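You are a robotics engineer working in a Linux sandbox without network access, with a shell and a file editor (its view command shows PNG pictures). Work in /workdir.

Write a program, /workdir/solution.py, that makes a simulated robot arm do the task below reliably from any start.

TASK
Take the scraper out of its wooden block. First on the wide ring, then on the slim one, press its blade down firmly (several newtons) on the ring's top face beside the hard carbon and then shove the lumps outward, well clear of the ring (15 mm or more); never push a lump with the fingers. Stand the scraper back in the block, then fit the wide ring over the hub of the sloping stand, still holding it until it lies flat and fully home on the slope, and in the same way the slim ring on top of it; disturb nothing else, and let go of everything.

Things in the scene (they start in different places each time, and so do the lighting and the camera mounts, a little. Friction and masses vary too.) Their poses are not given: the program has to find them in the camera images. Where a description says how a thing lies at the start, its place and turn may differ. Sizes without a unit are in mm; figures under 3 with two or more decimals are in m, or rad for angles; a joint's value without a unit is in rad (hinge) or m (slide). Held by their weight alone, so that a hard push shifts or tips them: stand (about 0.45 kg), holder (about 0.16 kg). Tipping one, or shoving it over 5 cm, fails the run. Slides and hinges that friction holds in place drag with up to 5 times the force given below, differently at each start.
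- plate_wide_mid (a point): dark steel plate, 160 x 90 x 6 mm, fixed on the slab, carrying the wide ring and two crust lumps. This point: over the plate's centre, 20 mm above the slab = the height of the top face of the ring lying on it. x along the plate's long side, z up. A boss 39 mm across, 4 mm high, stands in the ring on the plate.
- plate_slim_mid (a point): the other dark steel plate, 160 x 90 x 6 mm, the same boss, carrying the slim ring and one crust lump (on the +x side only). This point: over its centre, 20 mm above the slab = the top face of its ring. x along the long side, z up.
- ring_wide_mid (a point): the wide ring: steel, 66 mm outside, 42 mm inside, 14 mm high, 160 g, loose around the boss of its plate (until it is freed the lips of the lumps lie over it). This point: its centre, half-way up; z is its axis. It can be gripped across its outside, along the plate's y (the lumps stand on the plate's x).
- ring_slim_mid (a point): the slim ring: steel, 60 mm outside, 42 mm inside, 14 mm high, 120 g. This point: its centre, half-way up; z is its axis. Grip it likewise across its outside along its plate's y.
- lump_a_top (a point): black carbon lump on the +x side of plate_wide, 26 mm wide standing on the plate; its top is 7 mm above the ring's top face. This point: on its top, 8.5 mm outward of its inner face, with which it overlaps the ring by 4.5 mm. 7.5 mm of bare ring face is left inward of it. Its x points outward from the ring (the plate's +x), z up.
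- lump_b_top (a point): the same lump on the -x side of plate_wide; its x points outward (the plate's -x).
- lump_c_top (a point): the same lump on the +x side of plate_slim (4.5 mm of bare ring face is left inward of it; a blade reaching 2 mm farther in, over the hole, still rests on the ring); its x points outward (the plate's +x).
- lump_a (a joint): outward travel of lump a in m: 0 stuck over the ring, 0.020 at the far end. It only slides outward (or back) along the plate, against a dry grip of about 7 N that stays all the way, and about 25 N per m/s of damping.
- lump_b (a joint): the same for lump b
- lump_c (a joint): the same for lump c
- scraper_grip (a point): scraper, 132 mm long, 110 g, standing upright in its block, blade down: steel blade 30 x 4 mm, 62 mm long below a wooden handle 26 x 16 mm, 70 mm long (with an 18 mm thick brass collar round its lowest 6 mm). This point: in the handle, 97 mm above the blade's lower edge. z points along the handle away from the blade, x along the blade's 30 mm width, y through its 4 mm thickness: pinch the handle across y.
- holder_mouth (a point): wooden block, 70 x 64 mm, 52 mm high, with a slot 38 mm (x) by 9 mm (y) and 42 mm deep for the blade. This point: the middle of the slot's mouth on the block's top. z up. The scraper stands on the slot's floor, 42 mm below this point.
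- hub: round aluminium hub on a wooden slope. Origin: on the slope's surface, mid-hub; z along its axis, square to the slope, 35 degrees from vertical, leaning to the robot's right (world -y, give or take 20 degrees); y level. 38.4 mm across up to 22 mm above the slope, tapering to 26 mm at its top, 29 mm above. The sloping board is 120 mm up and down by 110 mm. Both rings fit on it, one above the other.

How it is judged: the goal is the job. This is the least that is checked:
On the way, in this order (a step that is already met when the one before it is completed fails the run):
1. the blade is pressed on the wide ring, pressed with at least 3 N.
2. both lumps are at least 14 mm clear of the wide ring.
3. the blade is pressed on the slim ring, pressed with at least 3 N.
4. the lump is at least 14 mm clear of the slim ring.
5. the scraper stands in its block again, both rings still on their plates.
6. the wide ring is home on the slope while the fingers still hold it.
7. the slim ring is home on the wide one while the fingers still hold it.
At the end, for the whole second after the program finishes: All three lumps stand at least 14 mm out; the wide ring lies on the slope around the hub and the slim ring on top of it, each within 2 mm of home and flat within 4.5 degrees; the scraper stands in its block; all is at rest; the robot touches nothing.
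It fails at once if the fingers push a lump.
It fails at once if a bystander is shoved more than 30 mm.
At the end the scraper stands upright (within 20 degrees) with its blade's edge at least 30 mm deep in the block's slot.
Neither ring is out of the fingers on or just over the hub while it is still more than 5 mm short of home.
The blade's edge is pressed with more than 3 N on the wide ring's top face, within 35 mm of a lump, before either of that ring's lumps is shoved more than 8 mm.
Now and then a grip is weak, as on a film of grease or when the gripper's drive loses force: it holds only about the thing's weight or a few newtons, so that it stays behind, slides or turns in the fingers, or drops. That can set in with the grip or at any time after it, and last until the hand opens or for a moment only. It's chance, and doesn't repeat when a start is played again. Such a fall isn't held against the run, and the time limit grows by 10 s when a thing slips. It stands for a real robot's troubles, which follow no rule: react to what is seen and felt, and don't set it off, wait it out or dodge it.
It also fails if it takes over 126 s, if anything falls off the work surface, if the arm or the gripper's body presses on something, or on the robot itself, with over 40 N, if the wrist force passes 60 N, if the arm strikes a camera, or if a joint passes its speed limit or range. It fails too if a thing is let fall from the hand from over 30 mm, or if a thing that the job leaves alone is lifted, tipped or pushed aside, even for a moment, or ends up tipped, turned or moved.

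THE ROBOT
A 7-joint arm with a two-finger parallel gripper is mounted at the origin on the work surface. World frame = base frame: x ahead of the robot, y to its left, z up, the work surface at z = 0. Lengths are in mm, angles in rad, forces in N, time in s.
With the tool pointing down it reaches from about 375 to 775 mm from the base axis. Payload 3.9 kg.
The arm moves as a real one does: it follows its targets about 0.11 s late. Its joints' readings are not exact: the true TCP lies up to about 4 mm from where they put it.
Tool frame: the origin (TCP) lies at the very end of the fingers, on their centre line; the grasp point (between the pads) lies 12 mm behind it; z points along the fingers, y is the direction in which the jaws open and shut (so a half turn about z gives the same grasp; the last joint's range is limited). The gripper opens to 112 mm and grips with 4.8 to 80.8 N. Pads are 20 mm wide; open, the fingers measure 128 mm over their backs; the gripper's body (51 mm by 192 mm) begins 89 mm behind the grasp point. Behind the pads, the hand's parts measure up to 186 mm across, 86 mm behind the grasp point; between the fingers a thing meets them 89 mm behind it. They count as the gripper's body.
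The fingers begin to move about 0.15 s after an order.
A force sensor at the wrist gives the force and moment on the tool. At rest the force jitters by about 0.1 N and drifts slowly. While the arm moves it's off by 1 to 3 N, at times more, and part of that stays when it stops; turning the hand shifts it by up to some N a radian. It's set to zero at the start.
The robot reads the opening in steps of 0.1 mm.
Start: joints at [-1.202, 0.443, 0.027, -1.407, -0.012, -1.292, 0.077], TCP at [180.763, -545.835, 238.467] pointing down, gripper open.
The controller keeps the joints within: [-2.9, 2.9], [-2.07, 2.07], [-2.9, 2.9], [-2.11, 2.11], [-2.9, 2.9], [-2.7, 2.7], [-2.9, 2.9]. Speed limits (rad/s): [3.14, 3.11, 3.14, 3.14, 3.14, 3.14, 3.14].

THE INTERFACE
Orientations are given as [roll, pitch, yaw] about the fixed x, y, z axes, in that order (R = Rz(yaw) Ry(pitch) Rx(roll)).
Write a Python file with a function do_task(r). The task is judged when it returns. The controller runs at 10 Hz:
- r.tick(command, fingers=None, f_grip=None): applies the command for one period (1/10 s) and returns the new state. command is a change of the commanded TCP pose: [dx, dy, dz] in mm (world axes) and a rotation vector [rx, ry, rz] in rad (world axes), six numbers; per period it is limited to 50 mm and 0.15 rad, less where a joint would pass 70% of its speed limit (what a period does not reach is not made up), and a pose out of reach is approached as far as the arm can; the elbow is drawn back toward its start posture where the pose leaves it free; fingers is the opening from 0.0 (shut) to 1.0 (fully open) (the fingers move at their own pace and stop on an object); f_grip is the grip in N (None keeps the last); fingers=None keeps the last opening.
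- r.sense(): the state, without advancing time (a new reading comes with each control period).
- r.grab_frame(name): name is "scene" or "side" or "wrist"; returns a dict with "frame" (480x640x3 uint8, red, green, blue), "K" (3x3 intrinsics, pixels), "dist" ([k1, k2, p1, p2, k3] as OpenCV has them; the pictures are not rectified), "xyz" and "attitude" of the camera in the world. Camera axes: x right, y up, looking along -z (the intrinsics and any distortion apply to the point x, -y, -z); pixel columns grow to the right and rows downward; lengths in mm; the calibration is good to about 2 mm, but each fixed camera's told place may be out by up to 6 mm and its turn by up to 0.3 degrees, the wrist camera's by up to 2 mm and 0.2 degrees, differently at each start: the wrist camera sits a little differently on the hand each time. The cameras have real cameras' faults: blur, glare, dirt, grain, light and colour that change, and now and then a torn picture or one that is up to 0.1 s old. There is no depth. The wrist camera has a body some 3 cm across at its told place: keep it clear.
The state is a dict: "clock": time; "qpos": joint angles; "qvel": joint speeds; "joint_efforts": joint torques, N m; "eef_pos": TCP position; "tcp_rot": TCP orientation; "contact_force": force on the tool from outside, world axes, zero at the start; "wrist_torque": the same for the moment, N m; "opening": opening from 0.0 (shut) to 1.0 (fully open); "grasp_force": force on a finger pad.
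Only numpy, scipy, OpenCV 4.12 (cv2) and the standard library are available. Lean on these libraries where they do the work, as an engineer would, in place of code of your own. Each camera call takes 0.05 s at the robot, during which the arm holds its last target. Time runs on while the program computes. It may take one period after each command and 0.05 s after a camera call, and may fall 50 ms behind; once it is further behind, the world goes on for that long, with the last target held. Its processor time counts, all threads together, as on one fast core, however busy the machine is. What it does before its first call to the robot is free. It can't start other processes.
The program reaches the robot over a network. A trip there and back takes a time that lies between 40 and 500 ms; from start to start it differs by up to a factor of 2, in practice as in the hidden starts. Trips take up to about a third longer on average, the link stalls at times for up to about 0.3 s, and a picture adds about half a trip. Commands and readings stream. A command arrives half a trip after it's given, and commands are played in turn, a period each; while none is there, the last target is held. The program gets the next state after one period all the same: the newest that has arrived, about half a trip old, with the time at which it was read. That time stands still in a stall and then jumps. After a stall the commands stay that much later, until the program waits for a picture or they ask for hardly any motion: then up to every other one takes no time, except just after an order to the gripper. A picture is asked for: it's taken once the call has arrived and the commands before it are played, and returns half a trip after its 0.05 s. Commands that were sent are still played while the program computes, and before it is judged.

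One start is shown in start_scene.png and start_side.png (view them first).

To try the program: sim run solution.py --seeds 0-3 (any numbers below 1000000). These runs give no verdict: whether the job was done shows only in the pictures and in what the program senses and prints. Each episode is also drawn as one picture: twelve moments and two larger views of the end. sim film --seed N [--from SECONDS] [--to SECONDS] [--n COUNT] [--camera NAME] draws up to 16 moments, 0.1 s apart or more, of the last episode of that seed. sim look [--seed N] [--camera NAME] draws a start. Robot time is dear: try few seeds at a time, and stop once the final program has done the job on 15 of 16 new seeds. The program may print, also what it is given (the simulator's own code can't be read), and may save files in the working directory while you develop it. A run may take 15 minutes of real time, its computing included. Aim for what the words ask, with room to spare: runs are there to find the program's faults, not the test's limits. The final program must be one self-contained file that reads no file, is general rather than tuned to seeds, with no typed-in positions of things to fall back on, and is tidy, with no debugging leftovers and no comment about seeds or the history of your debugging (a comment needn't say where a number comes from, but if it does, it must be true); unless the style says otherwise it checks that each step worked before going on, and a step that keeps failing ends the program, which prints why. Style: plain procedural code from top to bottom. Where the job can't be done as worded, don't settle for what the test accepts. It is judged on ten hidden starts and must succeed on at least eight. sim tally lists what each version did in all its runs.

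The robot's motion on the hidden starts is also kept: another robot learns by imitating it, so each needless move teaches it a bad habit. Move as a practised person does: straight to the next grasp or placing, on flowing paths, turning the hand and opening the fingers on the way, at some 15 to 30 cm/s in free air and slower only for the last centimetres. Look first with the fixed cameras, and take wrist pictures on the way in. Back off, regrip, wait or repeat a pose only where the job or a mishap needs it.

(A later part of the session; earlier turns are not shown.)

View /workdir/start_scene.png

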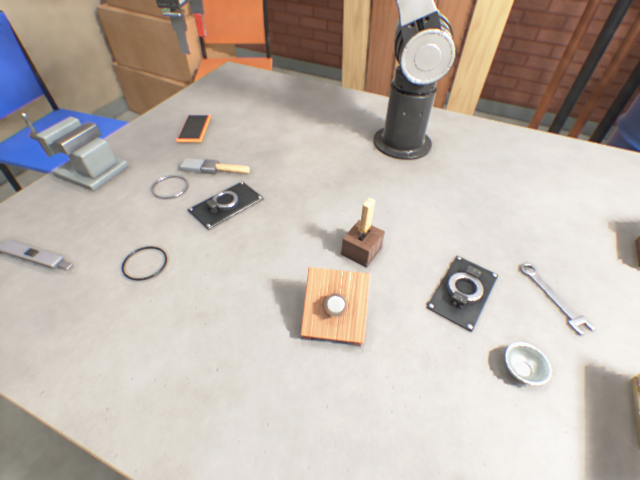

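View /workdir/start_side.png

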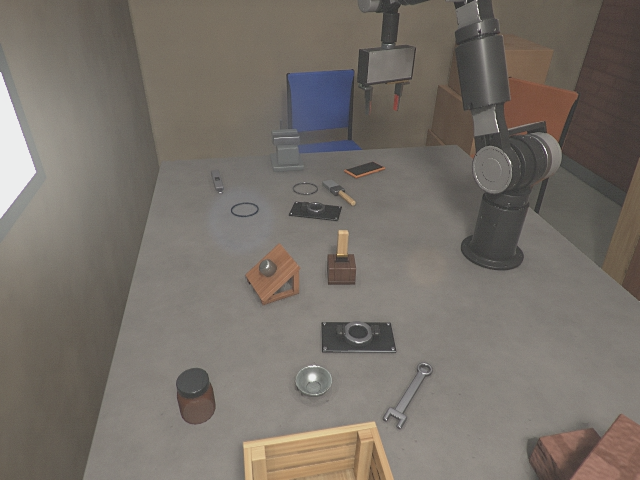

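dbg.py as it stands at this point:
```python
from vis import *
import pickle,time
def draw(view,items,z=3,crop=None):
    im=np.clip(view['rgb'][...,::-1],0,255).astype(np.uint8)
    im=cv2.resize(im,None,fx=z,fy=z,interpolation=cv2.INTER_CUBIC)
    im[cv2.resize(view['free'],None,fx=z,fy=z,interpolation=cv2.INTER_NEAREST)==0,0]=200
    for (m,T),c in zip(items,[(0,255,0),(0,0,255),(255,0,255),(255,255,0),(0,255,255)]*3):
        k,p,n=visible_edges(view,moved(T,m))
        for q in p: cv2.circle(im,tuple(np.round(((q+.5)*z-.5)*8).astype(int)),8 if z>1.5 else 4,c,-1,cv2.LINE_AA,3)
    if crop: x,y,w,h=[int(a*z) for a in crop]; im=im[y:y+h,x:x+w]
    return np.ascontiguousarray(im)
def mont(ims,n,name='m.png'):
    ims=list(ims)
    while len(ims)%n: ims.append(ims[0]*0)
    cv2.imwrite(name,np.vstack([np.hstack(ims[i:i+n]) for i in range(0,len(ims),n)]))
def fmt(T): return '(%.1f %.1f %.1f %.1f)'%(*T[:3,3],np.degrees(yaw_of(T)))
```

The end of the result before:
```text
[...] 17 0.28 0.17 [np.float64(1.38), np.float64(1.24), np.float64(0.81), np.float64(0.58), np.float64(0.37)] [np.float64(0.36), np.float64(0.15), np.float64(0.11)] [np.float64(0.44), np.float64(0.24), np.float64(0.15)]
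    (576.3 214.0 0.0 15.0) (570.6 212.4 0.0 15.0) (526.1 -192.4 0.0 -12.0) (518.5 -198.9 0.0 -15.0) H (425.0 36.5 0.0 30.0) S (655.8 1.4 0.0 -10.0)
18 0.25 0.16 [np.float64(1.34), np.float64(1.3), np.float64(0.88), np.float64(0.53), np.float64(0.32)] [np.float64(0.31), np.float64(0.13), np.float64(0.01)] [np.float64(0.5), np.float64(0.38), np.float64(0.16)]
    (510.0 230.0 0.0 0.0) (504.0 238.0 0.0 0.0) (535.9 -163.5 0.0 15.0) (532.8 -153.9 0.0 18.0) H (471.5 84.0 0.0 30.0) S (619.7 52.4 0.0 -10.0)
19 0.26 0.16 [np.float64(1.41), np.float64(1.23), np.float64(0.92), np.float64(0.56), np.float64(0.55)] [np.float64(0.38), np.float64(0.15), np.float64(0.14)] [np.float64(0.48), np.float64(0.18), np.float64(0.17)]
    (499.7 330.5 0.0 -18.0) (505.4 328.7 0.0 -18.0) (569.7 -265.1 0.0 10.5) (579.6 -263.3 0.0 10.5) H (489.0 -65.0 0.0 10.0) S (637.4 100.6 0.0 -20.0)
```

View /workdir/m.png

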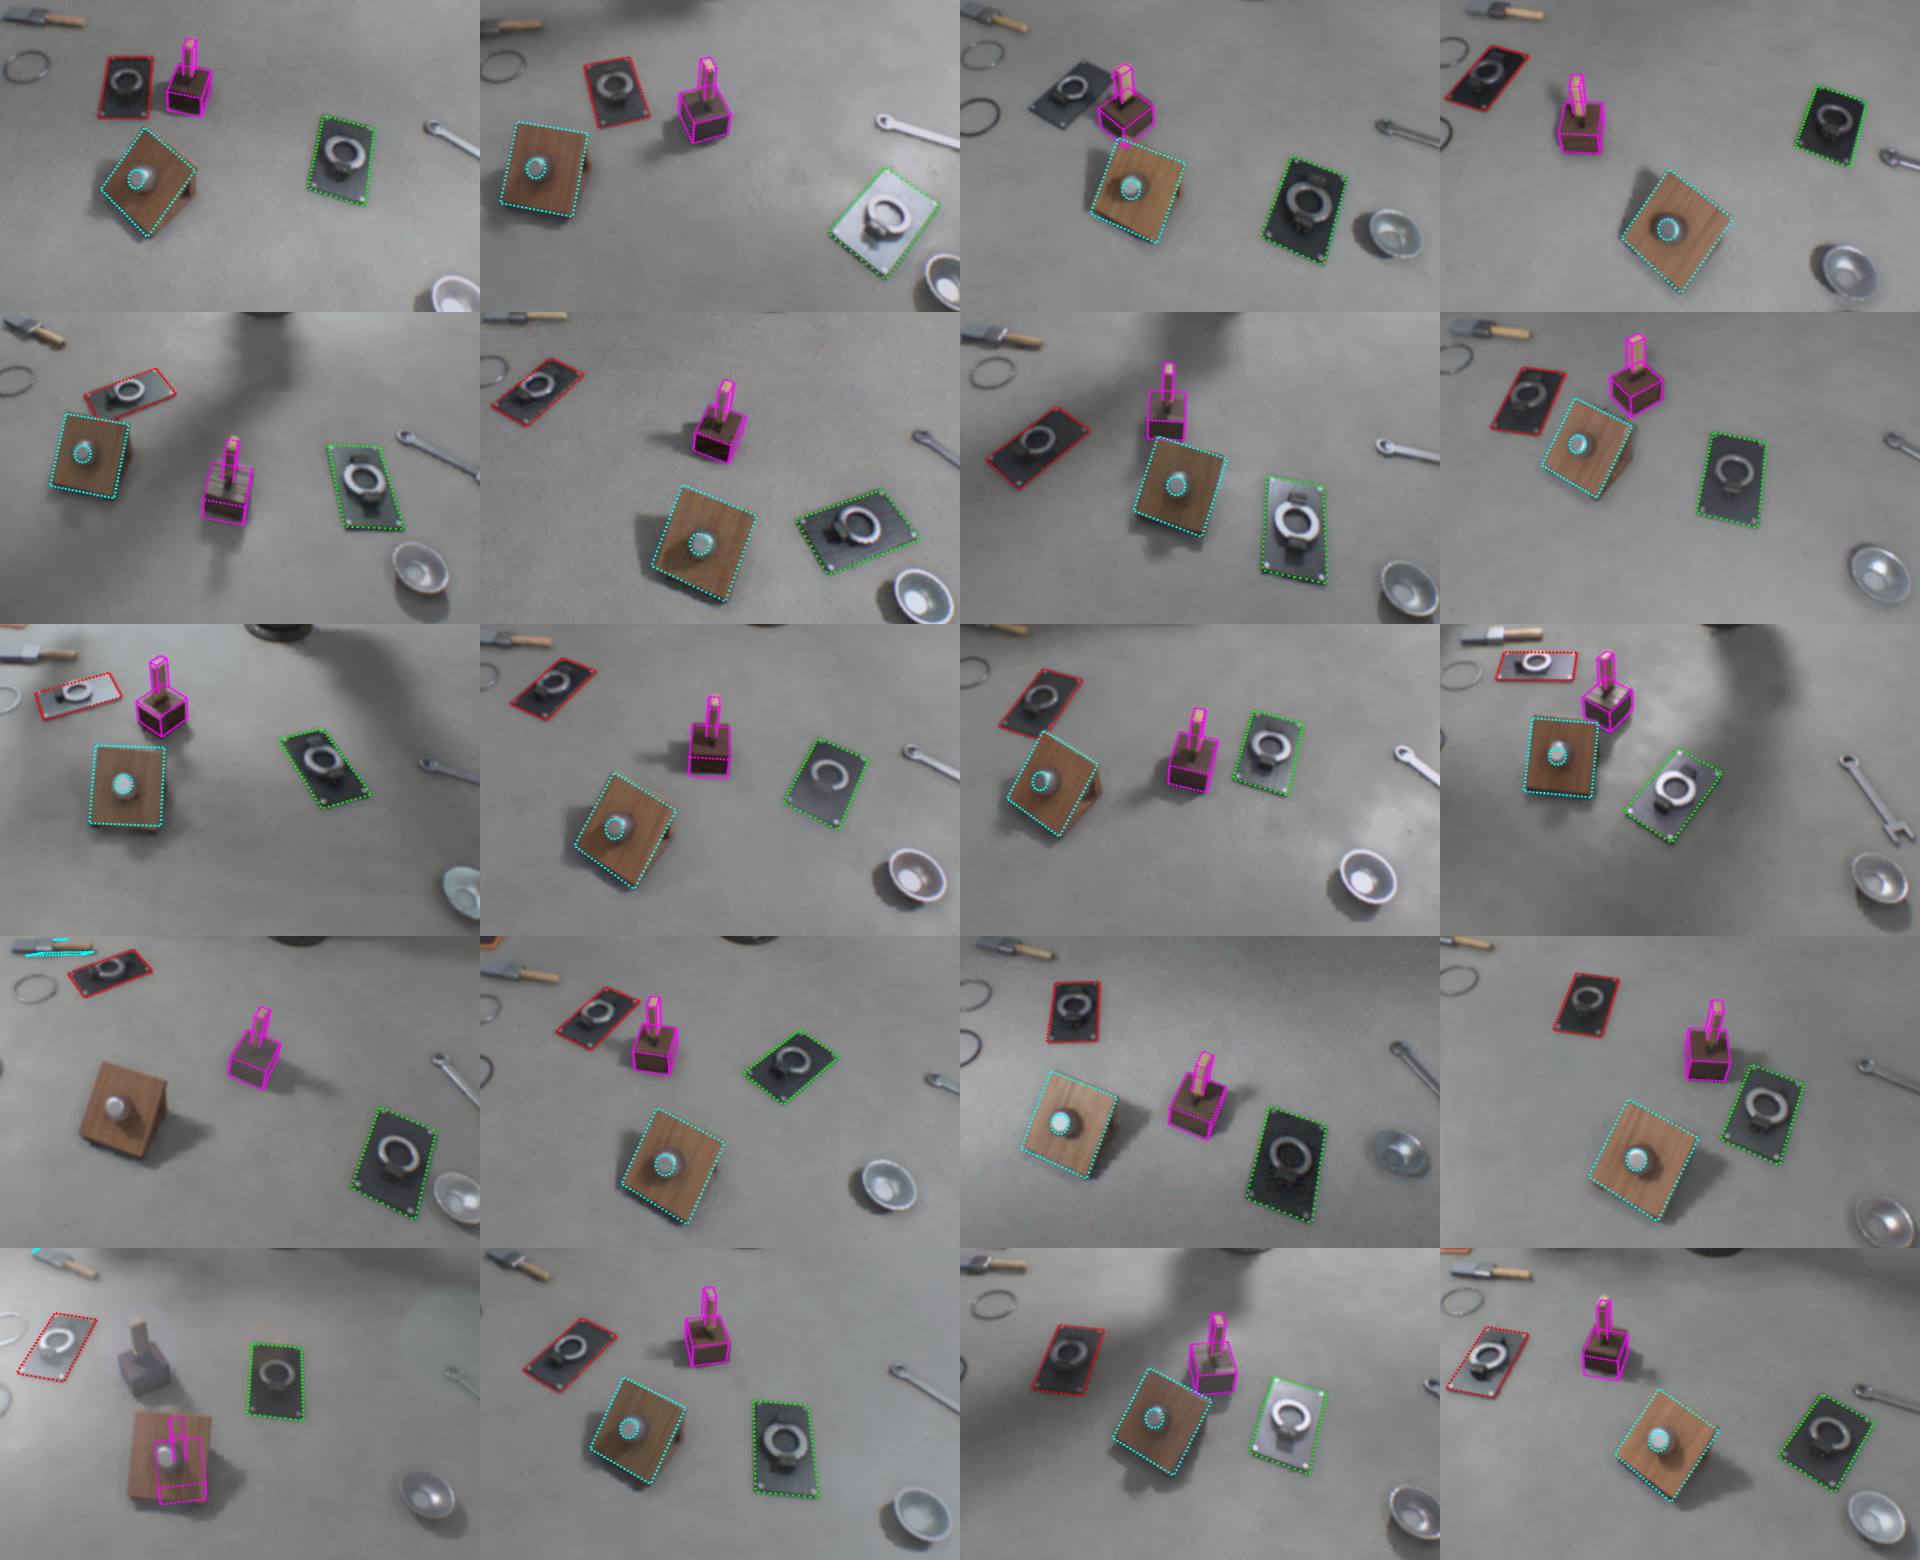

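```bash
cd /workdir; cat > t2.py <<'E'
from dbg import *
log,pics=pickle.load(open('data/p1.pkl','rb'))
V=[make_view(f) for f,s in pics]
for v in V: v['free'][375:]=0
sl=(20,20,10,0,0,.2)
def rect(v,T,z,half=(90,55),sc=6):
    g=np.stack(np.meshgrid(np.arange(-half[0],half[0],1/sc),np.arange(-half[1],half[1],1/sc)),-1)
    im=np.clip(sample(v['rgb'],project(v,place(T,np.dstack([g,g[...,0]*0+z]))))[...,::-1]*1.3,0,255).astype(np.uint8).copy()
    for x in range(-half[0],half[0],10):
        for y in range(-half[1]//10*10,half[1],10): cv2.circle(im,((x+half[0])*sc,(y+half[1])*sc),1,(0,0,255) if x and y else (0,255,0),-1)
    return im
ims=[]
for i,T0,k in [(0,(476,-158,0,.44),'slim'),(1,(476,-158,0,.44),'slim'),(2,(476,-158,0,.44),'slim'),(3,(476,-158,0,.44),'slim'),(4,(464,256,0,.08),'wide'),(5,(464,256,0,.08),'wide')]:
    m=np.vstack([PLATE,SCREWS,ring_model(k,20)])
    sc,T=search([V[i]],m,[flat_pose(*T0[:3],T0[3]+d) for d in np.radians([-4,-2,0,2,4])],14,1.5)
    print(i,round(sc,2),fmt(T),*['%.2f %s'%(a,fmt(b)) for a,b in [fit([V[i]],mm,T,sl) for mm in (PLATE,SCREWS,ring_model(k,20),m)]])
    T=fit([V[i]],m,T,sl)[1]
    if i in(1,5): ims+=[rect(V[i],T,7,sc=5),rect(V[i],T,27,sc=5)]
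for i in (6,7,8):
    sc,T=search([V[i]],STAND,[flat_pose(666,-8,0,d) for d in np.radians(np.arange(-24,-10,2))],14,1.5)
    a,T2=fit([V[i]],BOARD,T,sl)
    print(i,round(sc,2),fmt(T),a,fmt(T2),fmt(fit([V[i]],STAND,T,sl)[1]))
ims+=[rect(V[8],T2@HUB,0,sc=5),rect(V[8],T2@HUB,29,sc=5)]
for i in (0,2,3):
    sc,T=search([V[i]],HOLDER,[flat_pose(452,-37,0,d) for d in np.radians(np.arange(0,20,2))],14,1.5)
    a,T2=fit([V[i]],BLOCK,T,sl)
    print(i,round(sc,2),fmt(T),a,fmt(T2),fmt(fit([V[i]],HOLDER,T,sl)[1]))
ims+=[rect(V[3],T2,52,sc=5),rect(V[3],T2,142,sc=5)]
mont(ims,2)
E
python3 t2.py
```

View /workdir/m.png

```text
0 0.72 (475.3 -153.9 0.0 23.2) 0.71 (475.6 -153.2 -2.6 23.9) 1.00 (476.1 -154.0 0.6 23.8) 0.96 (475.8 -154.3 -3.0 23.2) 0.84 (476.1 -154.1 -1.1 23.8)
1 0.73 (477.3 -154.7 0.0 23.2) 0.80 (477.2 -155.3 -0.6 23.8) 1.00 (477.0 -154.6 1.1 23.8) 0.94 (476.6 -154.8 -1.9 23.2) 0.83 (477.0 -154.9 -0.4 23.9)
2 0.73 (475.9 -155.3 0.0 23.2) 0.72 (476.3 -155.1 3.1 23.5) 1.00 (475.2 -154.9 0.1 23.8) 0.96 (474.6 -156.5 -6.5 23.2) 0.83 (475.5 -154.7 -0.1 23.7)
3 0.75 (475.9 -155.3 0.0 23.2) 0.70 (476.1 -154.8 1.5 24.0) 1.00 (475.5 -155.1 0.2 23.8) 0.95 (475.0 -156.6 -5.7 23.2) 0.82 (475.8 -155.0 -0.1 23.8)
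4 0.63 (461.9 256.8 0.0 4.6) 0.67 (463.8 254.4 4.2 5.1) 0.75 (462.5 255.9 0.6 5.1) 0.88 (462.3 256.2 -1.7 4.6) 0.69 (462.7 256.1 -0.0 5.2)
5 0.62 (463.5 255.5 0.0 4.6) 0.68 (463.5 254.5 1.3 5.9) 1.00 (463.2 255.9 1.5 5.0) 0.75 (462.9 256.2 -1.3 4.6) 0.69 (463.2 256.1 -0.0 5.0)
6 0.68 (664.4 -1.7 0.0 -18.0) 0.8287672 (665.1 -2.1 -1.4 -17.8) (665.0 -2.0 -1.6 -17.8)
7 0.73 (664.4 -1.7 0.0 -18.0) 0.88497585 (664.7 -2.3 1.3 -17.8) (664.7 -2.4 1.5 -17.9)
8 0.65 (663.9 -3.1 0.0 -18.0) 0.78809077 (665.8 -3.2 3.2 -17.7) (665.7 -3.2 3.3 -17.8)
0 0.45 (451.1 -33.1 0.0 6.0) 0.7180853 (449.8 -31.5 -5.9 5.5) (449.6 -31.3 -6.7 5.5)
2 0.59 (451.3 -34.5 0.0 4.0) 0.8926295 (449.5 -34.2 -5.4 5.5) (449.5 -34.0 -5.4 5.6)
3 0.57 (451.2 -34.6 0.0 6.0) 0.9037509 (449.7 -34.3 -5.1 5.6) (449.7 -34.2 -5.4 5.7)
```

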